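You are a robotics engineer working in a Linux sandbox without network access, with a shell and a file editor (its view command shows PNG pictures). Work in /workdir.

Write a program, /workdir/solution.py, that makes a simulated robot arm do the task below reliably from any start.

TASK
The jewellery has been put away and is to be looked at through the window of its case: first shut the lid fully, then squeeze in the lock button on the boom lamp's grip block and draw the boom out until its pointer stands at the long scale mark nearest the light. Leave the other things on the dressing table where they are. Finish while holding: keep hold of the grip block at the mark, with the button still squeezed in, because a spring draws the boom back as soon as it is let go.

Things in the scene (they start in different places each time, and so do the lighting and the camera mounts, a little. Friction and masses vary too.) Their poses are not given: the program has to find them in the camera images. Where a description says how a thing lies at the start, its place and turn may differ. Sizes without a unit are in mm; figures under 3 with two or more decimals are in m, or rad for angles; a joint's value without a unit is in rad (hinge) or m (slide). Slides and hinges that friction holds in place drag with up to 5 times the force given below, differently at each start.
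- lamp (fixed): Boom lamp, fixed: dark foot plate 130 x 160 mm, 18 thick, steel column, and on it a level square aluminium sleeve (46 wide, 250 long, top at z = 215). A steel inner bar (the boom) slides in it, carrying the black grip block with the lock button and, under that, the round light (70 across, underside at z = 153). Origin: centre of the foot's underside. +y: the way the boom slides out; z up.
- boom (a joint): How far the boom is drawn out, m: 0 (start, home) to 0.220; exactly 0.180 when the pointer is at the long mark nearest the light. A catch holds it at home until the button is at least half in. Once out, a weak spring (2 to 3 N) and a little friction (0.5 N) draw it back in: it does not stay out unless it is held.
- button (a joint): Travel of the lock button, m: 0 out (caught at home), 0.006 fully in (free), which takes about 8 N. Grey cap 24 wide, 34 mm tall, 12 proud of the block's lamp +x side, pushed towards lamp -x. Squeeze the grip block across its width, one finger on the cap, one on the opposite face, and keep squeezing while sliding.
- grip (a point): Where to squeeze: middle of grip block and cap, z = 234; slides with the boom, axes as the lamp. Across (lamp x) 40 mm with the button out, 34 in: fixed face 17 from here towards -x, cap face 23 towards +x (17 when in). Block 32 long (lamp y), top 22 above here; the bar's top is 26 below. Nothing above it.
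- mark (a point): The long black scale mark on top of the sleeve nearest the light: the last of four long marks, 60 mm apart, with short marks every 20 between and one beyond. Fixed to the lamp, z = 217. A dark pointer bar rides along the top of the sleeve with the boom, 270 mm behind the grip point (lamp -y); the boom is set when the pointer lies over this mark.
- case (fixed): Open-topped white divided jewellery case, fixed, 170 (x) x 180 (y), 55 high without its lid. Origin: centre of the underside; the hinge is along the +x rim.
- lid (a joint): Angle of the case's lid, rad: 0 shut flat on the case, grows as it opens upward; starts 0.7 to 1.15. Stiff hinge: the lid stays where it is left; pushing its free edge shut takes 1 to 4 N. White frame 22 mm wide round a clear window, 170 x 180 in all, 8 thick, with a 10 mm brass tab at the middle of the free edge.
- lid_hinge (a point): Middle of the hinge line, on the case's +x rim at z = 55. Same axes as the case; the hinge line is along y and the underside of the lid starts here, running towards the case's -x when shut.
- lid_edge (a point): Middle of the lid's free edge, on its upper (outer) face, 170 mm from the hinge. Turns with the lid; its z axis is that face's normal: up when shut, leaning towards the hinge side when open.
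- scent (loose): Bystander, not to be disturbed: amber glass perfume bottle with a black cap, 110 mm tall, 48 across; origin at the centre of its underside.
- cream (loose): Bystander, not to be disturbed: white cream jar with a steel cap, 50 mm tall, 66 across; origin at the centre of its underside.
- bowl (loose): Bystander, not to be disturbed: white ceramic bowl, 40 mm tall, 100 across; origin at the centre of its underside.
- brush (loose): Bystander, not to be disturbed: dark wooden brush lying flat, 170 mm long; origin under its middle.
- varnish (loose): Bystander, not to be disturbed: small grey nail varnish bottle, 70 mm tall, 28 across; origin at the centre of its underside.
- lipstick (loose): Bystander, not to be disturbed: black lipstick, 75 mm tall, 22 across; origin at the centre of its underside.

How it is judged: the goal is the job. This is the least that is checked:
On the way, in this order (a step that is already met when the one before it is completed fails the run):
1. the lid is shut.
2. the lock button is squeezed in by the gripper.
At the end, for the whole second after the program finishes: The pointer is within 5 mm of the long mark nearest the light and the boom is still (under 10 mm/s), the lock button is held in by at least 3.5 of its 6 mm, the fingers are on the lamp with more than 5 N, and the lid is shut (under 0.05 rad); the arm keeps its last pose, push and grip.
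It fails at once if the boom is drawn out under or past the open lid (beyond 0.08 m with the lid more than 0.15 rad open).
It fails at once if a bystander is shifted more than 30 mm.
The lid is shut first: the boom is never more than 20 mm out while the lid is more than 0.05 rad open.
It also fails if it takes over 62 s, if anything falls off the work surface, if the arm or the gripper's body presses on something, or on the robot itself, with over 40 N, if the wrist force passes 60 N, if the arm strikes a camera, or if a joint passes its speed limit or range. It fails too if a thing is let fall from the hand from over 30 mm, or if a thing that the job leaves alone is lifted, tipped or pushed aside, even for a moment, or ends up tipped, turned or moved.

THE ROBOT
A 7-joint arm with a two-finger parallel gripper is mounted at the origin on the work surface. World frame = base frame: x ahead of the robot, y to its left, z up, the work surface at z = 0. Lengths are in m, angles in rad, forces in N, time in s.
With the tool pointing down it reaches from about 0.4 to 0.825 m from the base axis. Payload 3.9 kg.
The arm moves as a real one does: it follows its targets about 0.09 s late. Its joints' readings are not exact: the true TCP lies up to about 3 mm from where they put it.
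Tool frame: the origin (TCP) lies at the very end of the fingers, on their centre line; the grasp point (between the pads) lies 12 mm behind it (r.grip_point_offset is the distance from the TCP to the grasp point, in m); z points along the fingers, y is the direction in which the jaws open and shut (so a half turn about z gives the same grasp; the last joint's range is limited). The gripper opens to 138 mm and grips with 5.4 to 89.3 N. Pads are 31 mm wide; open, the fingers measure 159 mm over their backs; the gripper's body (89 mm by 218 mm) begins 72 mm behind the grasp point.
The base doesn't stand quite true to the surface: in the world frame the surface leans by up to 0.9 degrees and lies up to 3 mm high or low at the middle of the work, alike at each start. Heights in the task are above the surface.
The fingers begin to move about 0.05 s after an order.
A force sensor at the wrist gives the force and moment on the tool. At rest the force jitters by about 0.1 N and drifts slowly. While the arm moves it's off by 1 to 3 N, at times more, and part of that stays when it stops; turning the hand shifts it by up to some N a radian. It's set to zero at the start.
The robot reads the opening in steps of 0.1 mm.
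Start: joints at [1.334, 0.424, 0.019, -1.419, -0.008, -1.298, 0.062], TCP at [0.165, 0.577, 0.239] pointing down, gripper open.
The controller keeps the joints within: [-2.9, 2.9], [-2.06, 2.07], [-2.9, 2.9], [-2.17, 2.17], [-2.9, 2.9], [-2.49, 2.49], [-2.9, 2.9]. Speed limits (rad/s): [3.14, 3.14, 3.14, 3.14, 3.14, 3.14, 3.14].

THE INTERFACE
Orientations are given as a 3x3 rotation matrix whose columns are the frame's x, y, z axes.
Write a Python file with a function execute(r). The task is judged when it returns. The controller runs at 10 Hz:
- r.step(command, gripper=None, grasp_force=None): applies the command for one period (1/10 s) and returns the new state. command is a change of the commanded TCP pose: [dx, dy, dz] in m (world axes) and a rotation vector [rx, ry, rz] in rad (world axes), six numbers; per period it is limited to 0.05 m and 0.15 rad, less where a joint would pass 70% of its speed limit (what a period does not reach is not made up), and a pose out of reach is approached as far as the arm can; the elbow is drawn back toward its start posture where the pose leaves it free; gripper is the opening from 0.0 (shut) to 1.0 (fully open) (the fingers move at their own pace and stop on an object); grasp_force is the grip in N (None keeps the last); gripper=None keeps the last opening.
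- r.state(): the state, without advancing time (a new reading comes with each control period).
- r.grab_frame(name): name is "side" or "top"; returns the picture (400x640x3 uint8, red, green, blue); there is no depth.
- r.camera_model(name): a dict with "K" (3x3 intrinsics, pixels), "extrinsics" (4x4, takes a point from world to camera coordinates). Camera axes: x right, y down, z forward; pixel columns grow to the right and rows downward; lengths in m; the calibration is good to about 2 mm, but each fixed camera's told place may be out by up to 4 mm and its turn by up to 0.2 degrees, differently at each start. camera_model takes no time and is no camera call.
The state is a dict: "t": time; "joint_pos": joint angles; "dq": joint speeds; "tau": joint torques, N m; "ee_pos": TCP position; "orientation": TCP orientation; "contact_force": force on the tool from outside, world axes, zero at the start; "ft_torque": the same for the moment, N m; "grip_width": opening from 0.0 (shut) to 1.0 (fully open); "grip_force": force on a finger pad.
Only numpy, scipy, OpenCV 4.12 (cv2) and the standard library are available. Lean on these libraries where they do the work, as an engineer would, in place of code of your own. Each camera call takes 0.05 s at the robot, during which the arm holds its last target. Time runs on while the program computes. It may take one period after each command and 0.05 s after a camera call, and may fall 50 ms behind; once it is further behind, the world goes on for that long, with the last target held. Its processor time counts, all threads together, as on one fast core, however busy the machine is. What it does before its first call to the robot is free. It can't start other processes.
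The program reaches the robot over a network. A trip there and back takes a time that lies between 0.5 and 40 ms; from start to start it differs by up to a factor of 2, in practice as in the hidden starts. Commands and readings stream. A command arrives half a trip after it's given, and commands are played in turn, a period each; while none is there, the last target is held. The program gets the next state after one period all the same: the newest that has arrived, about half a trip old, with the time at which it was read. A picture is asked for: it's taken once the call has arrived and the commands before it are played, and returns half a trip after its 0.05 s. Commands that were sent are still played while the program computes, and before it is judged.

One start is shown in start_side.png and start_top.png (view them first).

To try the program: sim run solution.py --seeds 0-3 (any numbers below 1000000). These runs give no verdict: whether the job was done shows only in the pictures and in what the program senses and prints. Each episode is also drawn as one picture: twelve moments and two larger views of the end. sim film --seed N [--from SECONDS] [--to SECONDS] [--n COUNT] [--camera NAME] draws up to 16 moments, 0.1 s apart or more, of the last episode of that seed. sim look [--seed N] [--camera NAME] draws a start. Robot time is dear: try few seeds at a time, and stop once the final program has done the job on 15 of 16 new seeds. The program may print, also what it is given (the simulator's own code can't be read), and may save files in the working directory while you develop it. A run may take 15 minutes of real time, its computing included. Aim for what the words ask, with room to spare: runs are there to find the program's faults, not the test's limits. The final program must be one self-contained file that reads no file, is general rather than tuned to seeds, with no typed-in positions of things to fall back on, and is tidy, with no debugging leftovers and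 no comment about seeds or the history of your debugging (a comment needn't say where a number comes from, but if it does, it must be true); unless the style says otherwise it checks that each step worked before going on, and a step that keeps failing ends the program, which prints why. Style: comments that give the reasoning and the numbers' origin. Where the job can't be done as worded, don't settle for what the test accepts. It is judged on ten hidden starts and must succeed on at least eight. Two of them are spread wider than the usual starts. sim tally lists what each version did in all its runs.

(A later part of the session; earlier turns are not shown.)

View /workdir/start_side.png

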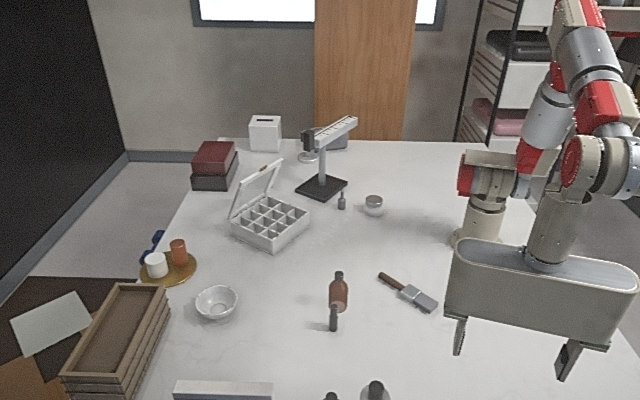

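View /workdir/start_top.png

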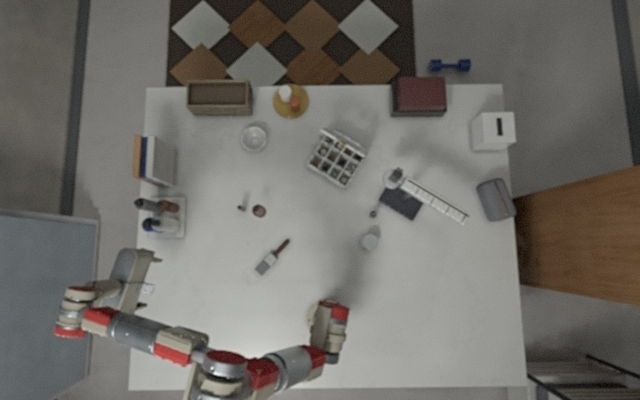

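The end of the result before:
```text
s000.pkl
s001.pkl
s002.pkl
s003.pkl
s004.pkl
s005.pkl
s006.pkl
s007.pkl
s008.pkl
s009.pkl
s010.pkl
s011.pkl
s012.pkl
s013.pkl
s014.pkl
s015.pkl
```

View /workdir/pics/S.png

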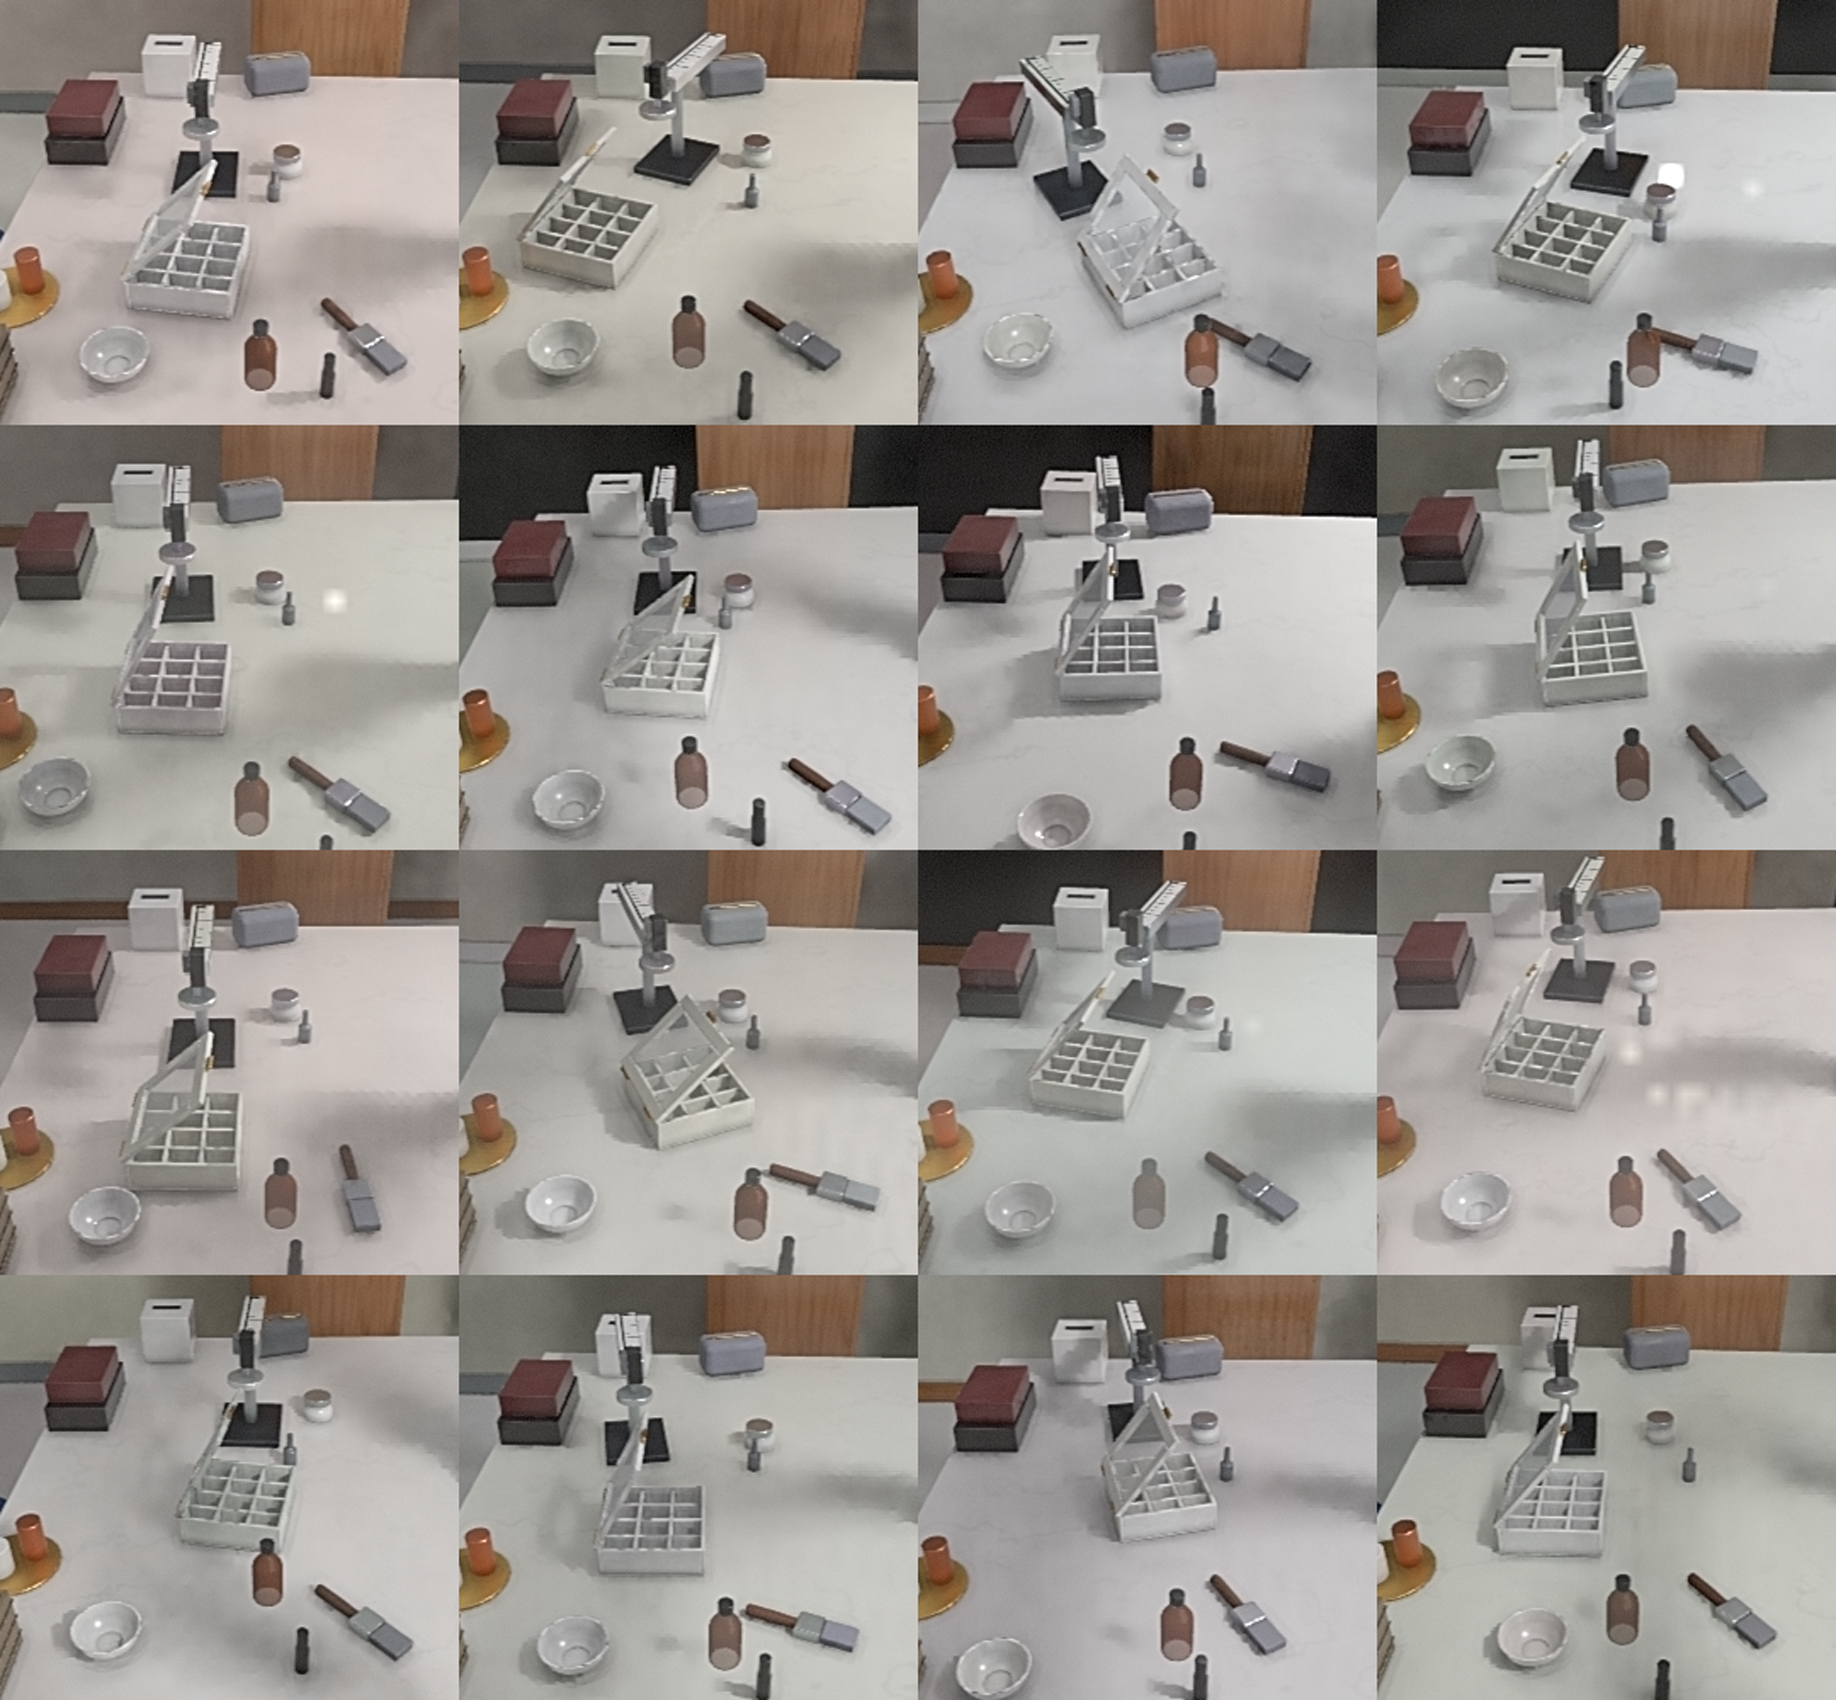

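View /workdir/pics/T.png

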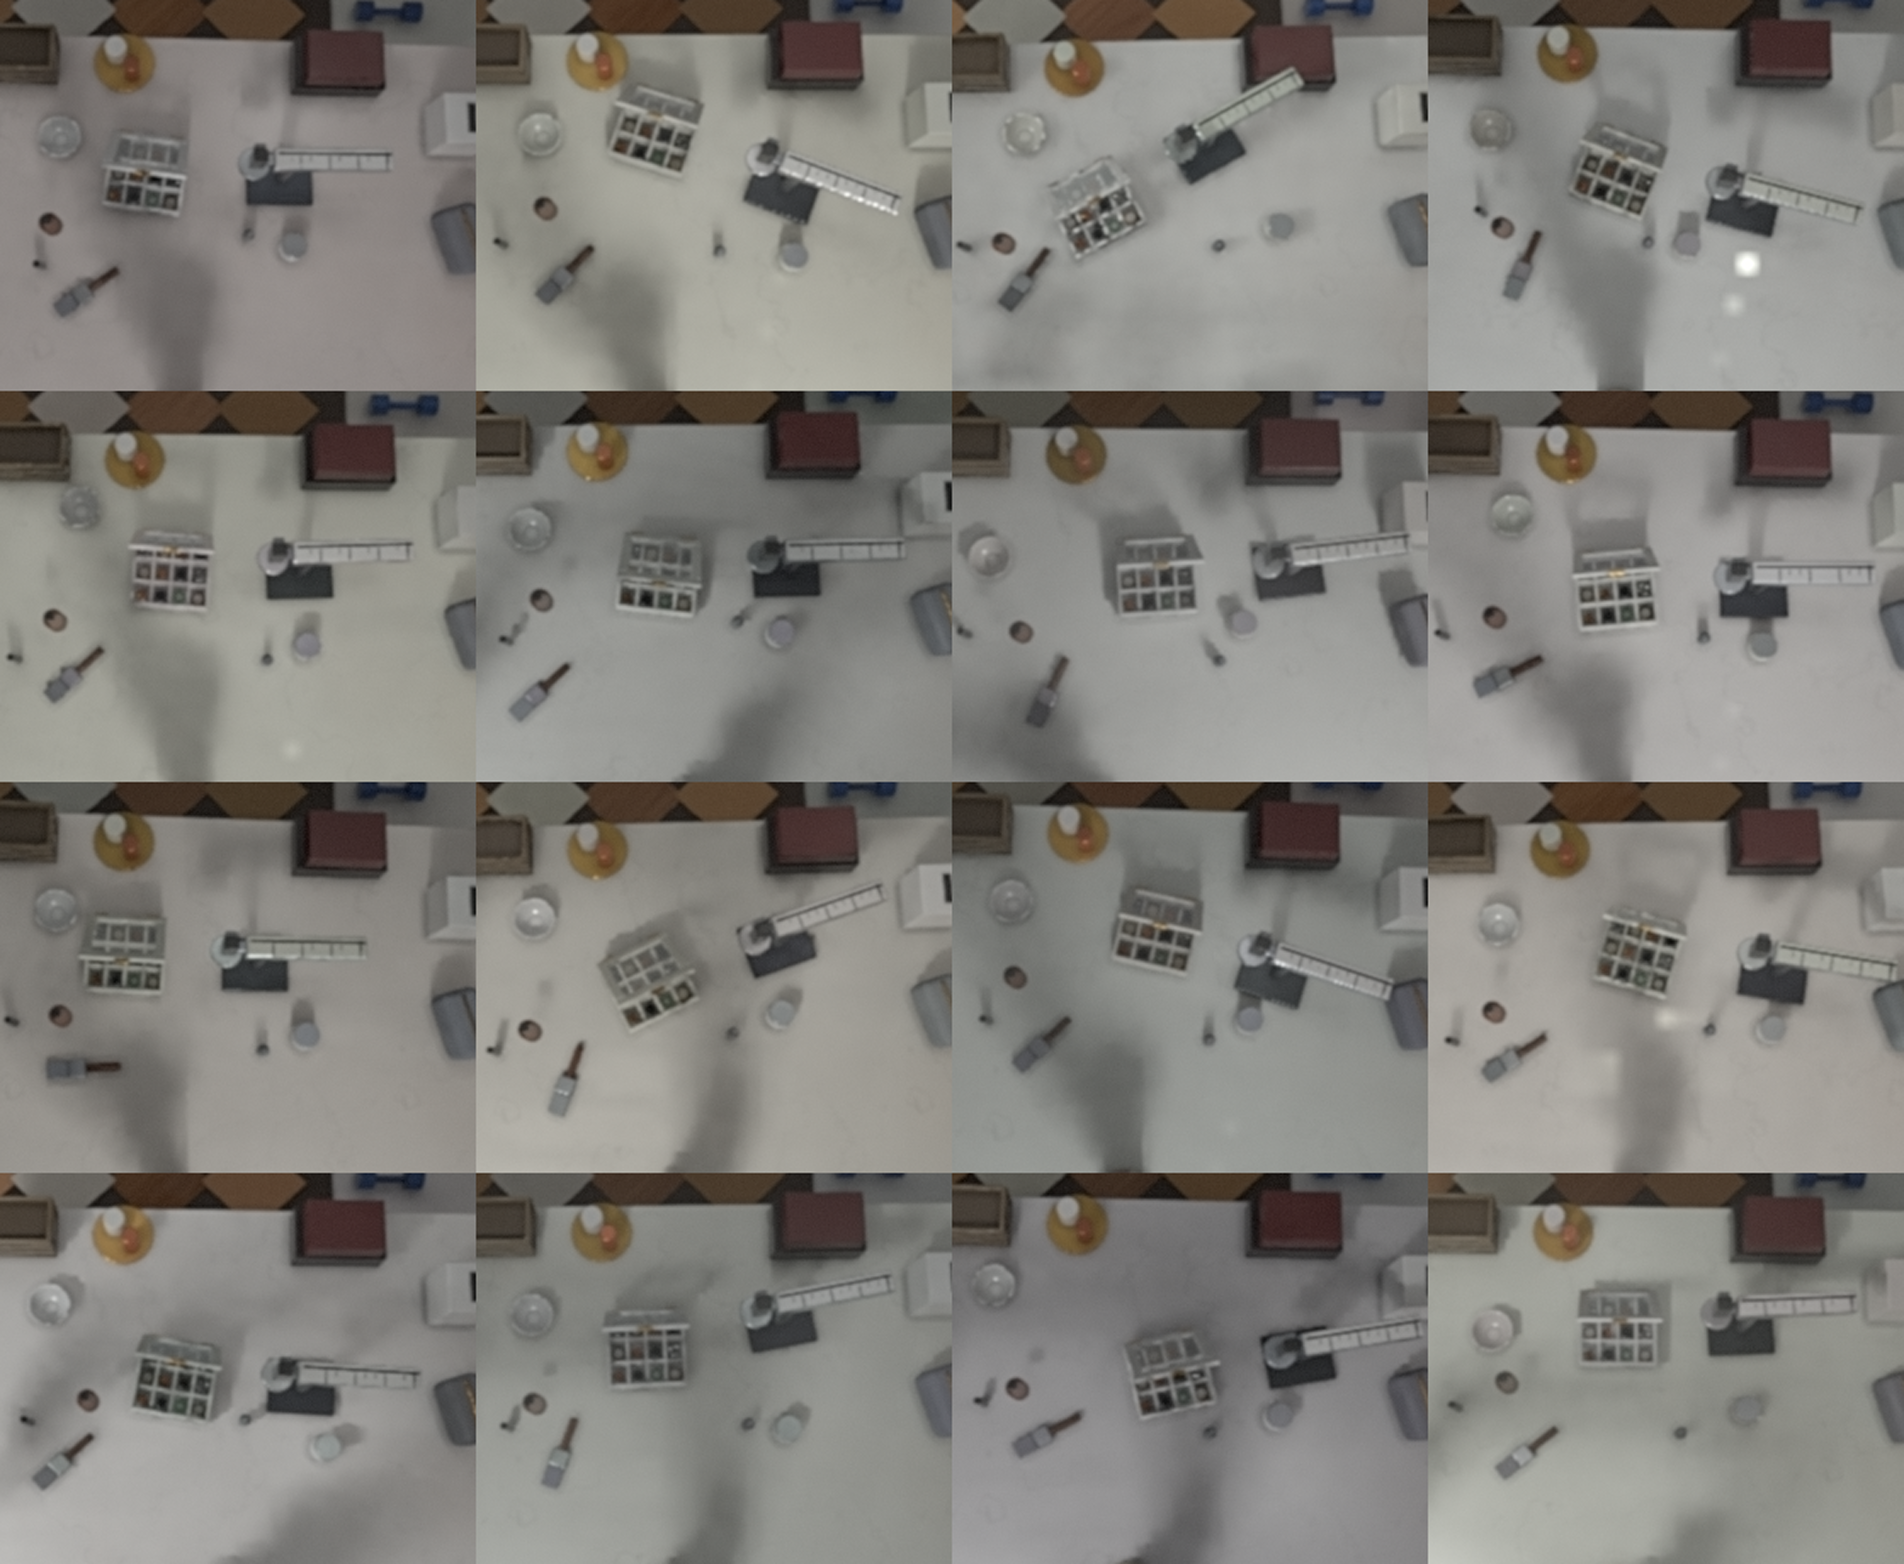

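```bash
cd /workdir; cat > u.py <<'E'
import pickle,glob,cv2,numpy as np
def load(s):
    d=pickle.load(open('data/s%03d.pkl'%s,'rb'))
    return {n:(np.mean(d[n],0).astype('f4'),d[n+'_m']['K']@d[n+'_m']['extrinsics'][:3]) for n in('side','top')}
def rect(im,P,z,x0,x1,y0,y1,res):
    # rows: x descending; cols: y descending
    A=np.array([[0,-res,x1],[-res,0,y1],[0,0,z],[0,0,1]])
    return cv2.warpPerspective(im,P@A,(int((y1-y0)/res),int((x1-x0)/res)),flags=cv2.INTER_CUBIC|cv2.WARP_INVERSE_MAP)
def save(n,im): cv2.imwrite(f'pics/{n}.png',np.clip(im,0,255).astype('u1')[...,::-1])
E
python3 - <<'E'
from u import *
d=load(1)
a=cv2.resize(d['side'][0][100:270,195:345],None,fx=7,fy=7,interpolation=cv2.INTER_CUBIC)
d2=load(2)
b=cv2.resize(d2['side'][0][115:285,215:355],None,fx=7,fy=7,interpolation=cv2.INTER_CUBIC)
save('a',np.hstack([a,b]))
d=load(4)
save('b',np.vstack([np.hstack([rect(*d[c],z,.4,.8,-.55,.25,.001) for c in('top','side')]) for z in(.018,.055,.215)]))
E
```

View /workdir/pics/a.png

View /workdir/pics/b.png

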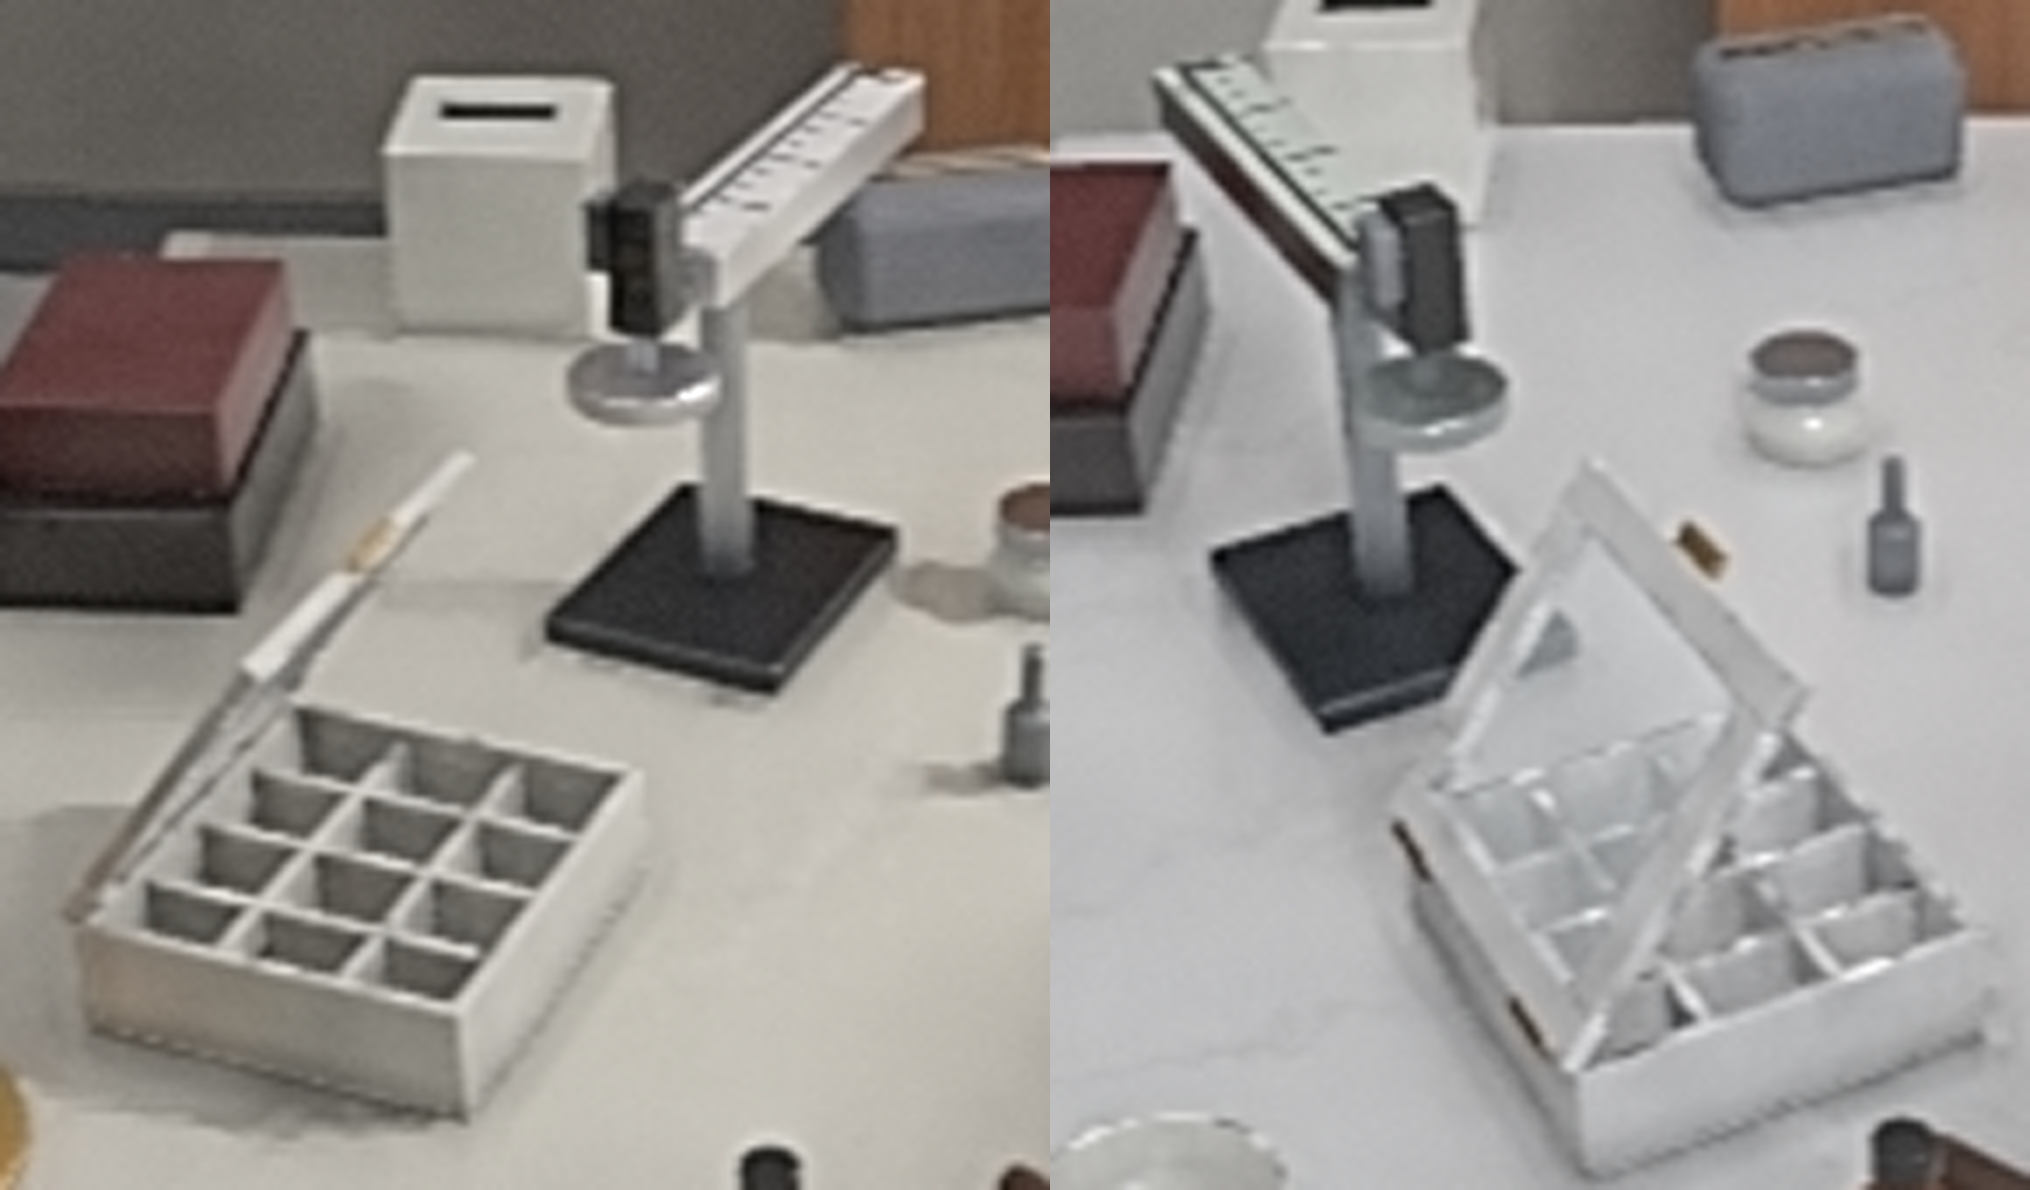

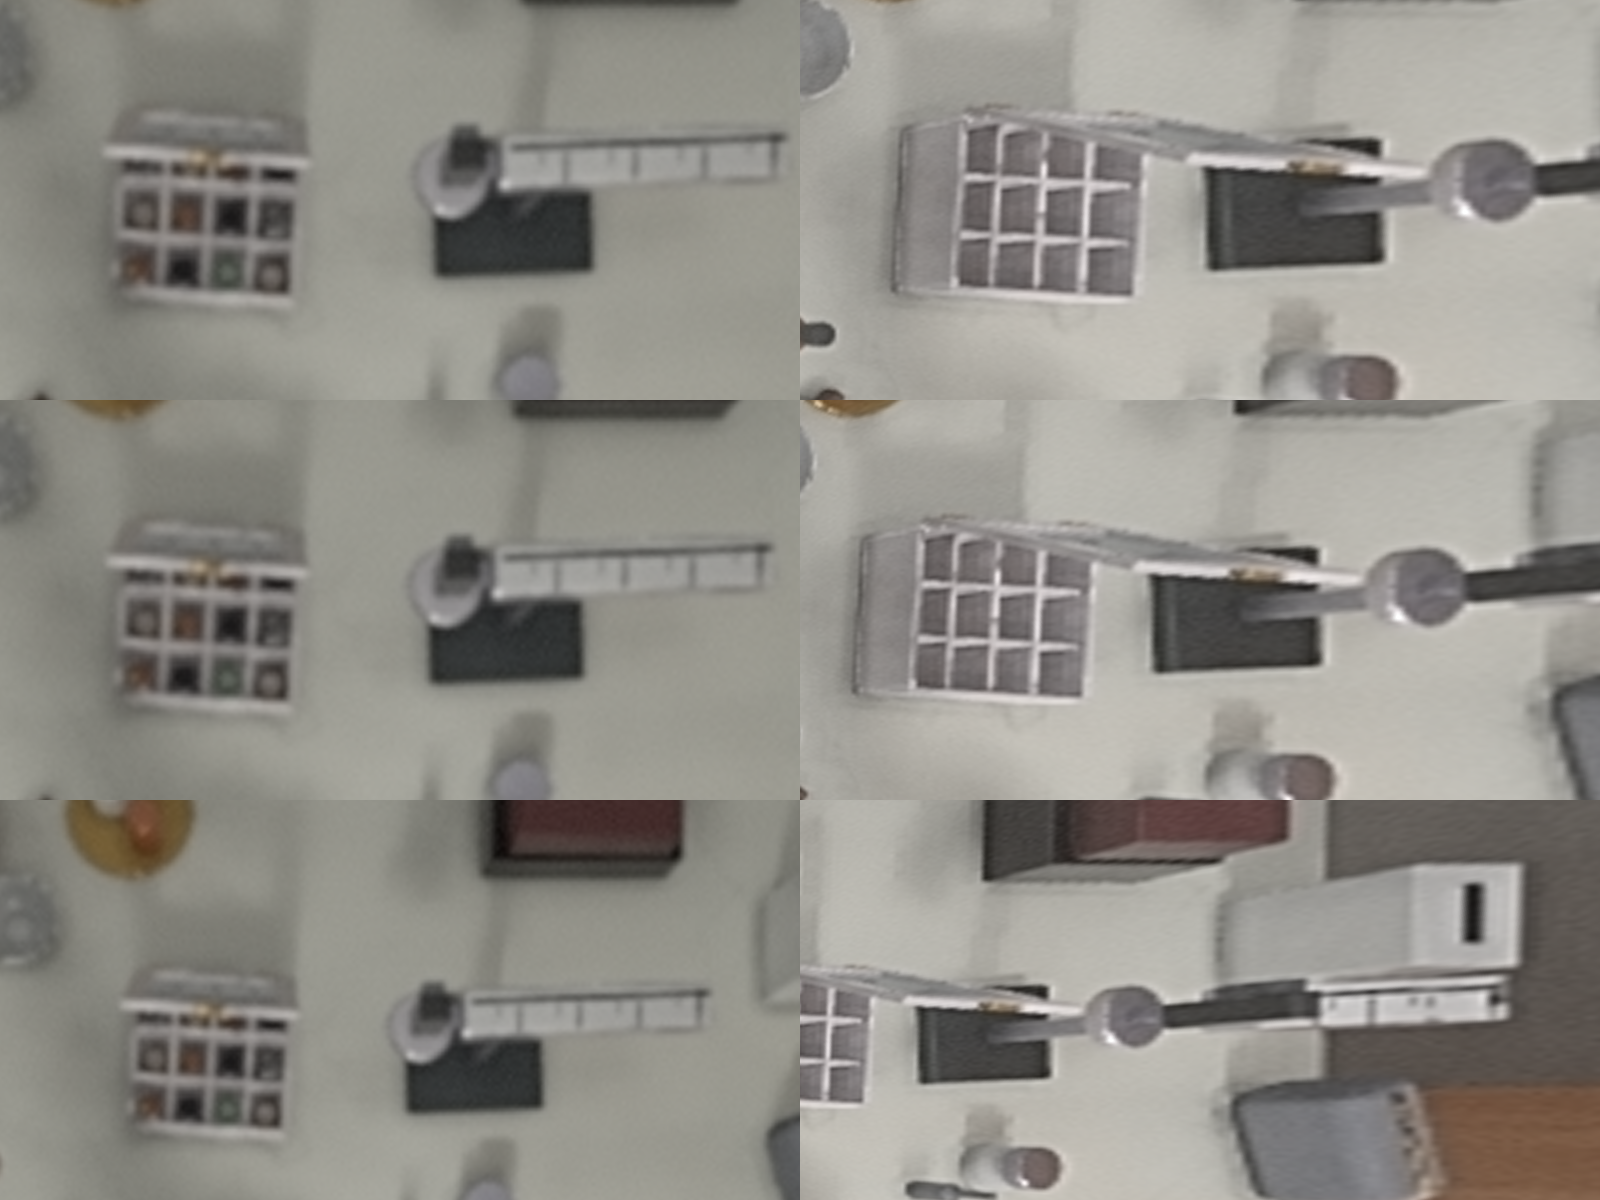

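```bash
cd /workdir; cat > p.py <<'E'
from u import *
import time
from scipy.optimize import minimize
def frame(x,y,yaw,z=0):
    c,s=np.cos(yaw),np.sin(yaw)
    return np.array([[c,-s,0,x],[s,c,0,y],[0,0,1,z],[0,0,0,1.]])
def plan(im,P,T,z,box,res):
    x0,x1,y0,y1=box
    A=np.array([[res,0,x0+res/2],[0,res,y0+res/2],[0,0,z],[0,0,1]])
    return cv2.warpPerspective(im,P@T@A,(round((x1-x0)/res),round((y1-y0)/res)),flags=cv2.INTER_LINEAR|cv2.WARP_INVERSE_MAP,borderMode=cv2.BORDER_REPLICATE)
def draw(box,bg,rects,res,blur):
    x0,x1,y0,y1=box
    im=np.full((y1-y0,x1-x0),bg,'f4')
    for a,b,c,d,v in rects: im[max(c-y0,0):d-y0,max(a-x0,0):b-x0]=v
    im=cv2.GaussianBlur(im,(0,0),blur)
    return cv2.resize(im,None,fx=.001/res,fy=.001/res,interpolation=cv2.INTER_AREA)
SLEEVE=((-30,30,-210,48),.7,[(-23,23,-200,50,1),(10,15,-195,50,.1)]+[(-20,15,y-1,y+1,.1) for y in(-10,-70,-130,-190)])
FOOT=((-84,84,-96,96),1,[(-65,65,-80,80,0)])
BLOCK=((-30,30,54,108),1,[(-17,20,64,96,0)])
cells=[(x-23,x+23,y-18,y+18,0) for x in(-55,0,55) for y in(-65,-22,22,65)]
LAMP=[('top',.217,SLEEVE),('top',.018,FOOT),('side',.018,FOOT),('top',.245,BLOCK)]
CASE=[('top',.033,((-102,30,-102,102),.8,[(-85,85,-90,90,1)]+cells)),('side',.055,((-96,84,-96,96),.8,[(-85,85,-90,90,1)]+cells))]
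def coarse(V,model,yaws):
    res=.006;best=[];R=.48;c=(.6,0)
    tp=[draw(*t,res,3) for _,_,t in model]
    for yaw in yaws:
        T=frame(*c,yaw);S=0
        for (cam,z,(box,_,_)),t in zip(model,tp):
            b=np.array(box)/1000+[-R,R,-R,R]
            S=S+cv2.matchTemplate(plan(*V[cam],T,z,b,res),t,cv2.TM_CCOEFF_NORMED)
        _,m,_,(i,j)=cv2.minMaxLoc(S)
        p=T@[i*res-R,j*res-R,0,1]
        best.append((m/len(model),p[0],p[1],yaw))
    best.sort(reverse=True)
    b=best[0]
    alt=[q for q in best if np.hypot(q[1]-b[1],q[2]-b[2])>.03 or abs(q[3]-b[3])>.4]
    return b,alt[0][0]
def fine(V,model,p):
    res=.002
    tp=[draw(*t,res,2.5) for _,_,t in model]
    def f(q):
        T=frame(*q)
        return -np.mean([cv2.matchTemplate(plan(*V[cam],T,z,np.array(m[0])/1000,res),t,cv2.TM_CCOEFF_NORMED)[0,0] for (cam,z,m),t in zip(model,tp)])
    o=minimize(f,p,method='Nelder-Mead',options=dict(initial_simplex=np.array(p)+np.vstack([np.zeros(3),np.diag([.004,.004,.04])]),xatol=3e-4,fatol=1e-4))
    return o.x,-o.fun
if __name__=='__main__':
  cv2.setNumThreads(1);np.set_printoptions(precision=4,suppress=True)
  out={}
  for s in range(16):
    d=load(s);V={k:(v[0].mean(2),v[1]) for k,v in d.items()}
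    t=time.time()
    l,la=coarse(V,LAMP,np.arange(-np.pi,np.pi,.07));c,ca=coarse(V,CASE,np.arange(-1.5,1.5,.08))
    L,ls=fine(V,LAMP[:1],l[1:]);C,cs=fine(V,CASE,c[1:])
    L2,_=fine(V,LAMP[2:3],L);C1,c1=fine(V,CASE[:1],C);C2,c2=fine(V,CASE[1:],C)
    print(s,'%.2f %.2f %.2f'%(l[0],la,ls),L,L2-L,'| %.2f %.2f %.2f %.2f'%(c[0],ca,c1,c2),C,C1-C2,'%.1f'%(time.time()-t))
    out[s]=(L,C,C1,C2)
  pickle.dump(out,open('poses.pkl','wb'))
  A=[np.mean([plan(*load(s)[cam],frame(*out[s][k]),z,box,.0005) for s in range(16)],0) for cam,k,z,box in[('top',0,.217,(-.1,.1,-.22,.14)),('side',0,.217,(-.1,.1,-.22,.14)),('top',0,.018,(-.1,.1,-.22,.14)),('side',0,.018,(-.1,.1,-.22,.14)),('top',0,.256,(-.1,.1,-.22,.14))]]
  B=[np.mean([plan(*load(s)[cam],frame(*out[s][k]),z,(-.125,.125,-.125,.125),.0005) for s in range(16)],0) for cam,k,z in[('top',2,.033),('top',2,.055),('side',3,.055),('side',3,0)]]
  save('a',np.vstack([np.hstack(A),np.hstack(B)]))
E
python3 p.py
```

View /workdir/pics/a.png

```text
0 0.66 0.45 0.77 [ 0.5956 -0.2363  0.0041] [ 0.0038  0.0089 -0.0039] | 0.50 0.45 0.64 0.57 [ 0.542   0.0965 -0.1129] [ 0.0034 -0.0124 -0.0023] 0.4
1 0.67 0.46 0.72 [ 0.5631 -0.298  -0.3871] [-0.0014  0.0182  0.0211] | 0.61 0.43 0.88 0.69 [ 0.6875  0.0038 -0.297 ] [ 0.0116 -0.0104  0.0011] 0.4
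2 0.67 0.47 0.62 [ 0.661  -0.1635  0.4904] [ 0.0124 -0.0087 -0.0369] | 0.56 0.44 0.72 0.46 [0.5134 0.1002 0.4524] [0.0104 0.0016 0.0346] 0.4
3 0.70 0.44 0.76 [ 0.5135 -0.291  -0.248 ] [0.0026 0.0096 0.0115] | 0.70 0.43 0.87 0.71 [ 0.5757  0.0101 -0.3438] [ 0.0049 -0.0068  0.014 ] 0.4
4 0.64 0.44 0.76 [ 0.5882 -0.2598  0.03  ] [0.0087 0.0209 0.0069] | 0.67 0.43 0.85 0.76 [ 0.5839  0.0434 -0.0552] [-0.001  -0.0138 -0.0034] 0.4
5 0.63 0.46 0.73 [ 0.5726 -0.3061 -0.0008] [ 0.0051 -0.0014  0.0122] | 0.56 0.47 0.72 0.55 [ 0.5577  0.0026 -0.1046] [ 0.0023 -0.0093  0.0043] 0.4
6 0.61 0.45 0.72 [ 0.5901 -0.3693  0.1259] [ 0.0059 -0.0025 -0.0126] | 0.70 0.41 0.87 0.70 [ 0.5686 -0.0575  0.0769] [ 0.0014 -0.0115  0.0106] 0.4
7 0.63 0.47 0.74 [ 0.5433 -0.311   0.0151] [ 0.0075 -0.0019  0.0042] | 0.72 0.42 0.90 0.69 [0.5337 0.0123 0.121 ] [-0.0011 -0.0097  0.0087] 0.4
8 0.67 0.43 0.69 [ 0.5775 -0.181   0.0101] [ 0.0028 -0.0082 -0.0135] | 0.58 0.43 0.66 0.66 [ 0.5856  0.1232 -0.026 ] [ 0.0048 -0.0022  0.0009] 0.4
9 0.61 0.42 0.74 [ 0.6304 -0.2863  0.3075] [ 0.0037  0.0188 -0.0028] | 0.45 0.43 0.54 0.35 [ 0.8724 -0.3465  0.156 ] [ 0.004  -0.0062 -0.1701] 0.4
10 0.64 0.43 0.77 [ 0.5384 -0.3357 -0.3024] [0.0051 0.0195 0.0083] | 0.62 0.44 0.79 0.70 [ 0.6245 -0.0566 -0.1882] [ 0.0021 -0.0164 -0.0048] 0.4
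11 0.65 0.49 0.75 [ 0.5514 -0.3694 -0.1793] [0.0115 0.011  0.0029] | 0.73 0.45 0.85 0.75 [ 0.6041 -0.0475 -0.2831] [-0.0056 -0.0061  0.0052] 0.4
12 0.65 0.41 0.66 [ 0.5008 -0.2815 -0.0594] [0.0088 0.0136 0.0121] | 0.68 0.48 0.86 0.66 [ 0.5143  0.0188 -0.1573] [ 0.0016 -0.0075 -0.0034] 0.4
13 0.62 0.41 0.79 [ 0.65   -0.2839  0.1782] [-0.0011 -0.0048  0.0057] | 0.61 0.43 0.85 0.67 [0.5751 0.0381 0.0473] [ 0.0089 -0.0061  0.0041] 0.4
14 0.50 0.45 0.68 [ 0.5546 -0.3885  0.1844] [ 0.0283 -0.0038  0.0482] | 0.54 0.46 0.72 0.41 [ 0.5047 -0.081   0.257 ] [-0.0001 -0.0064  0.0069] 0.4
15 0.64 0.46 0.79 [ 0.6343 -0.2868  0.0524] [-0.0005 -0.0026  0.005 ] | 0.56 0.45 0.81 0.51 [0.6181 0.0107 0.0308] [ 0.0056 -0.0091  0.0005] 0.4
```

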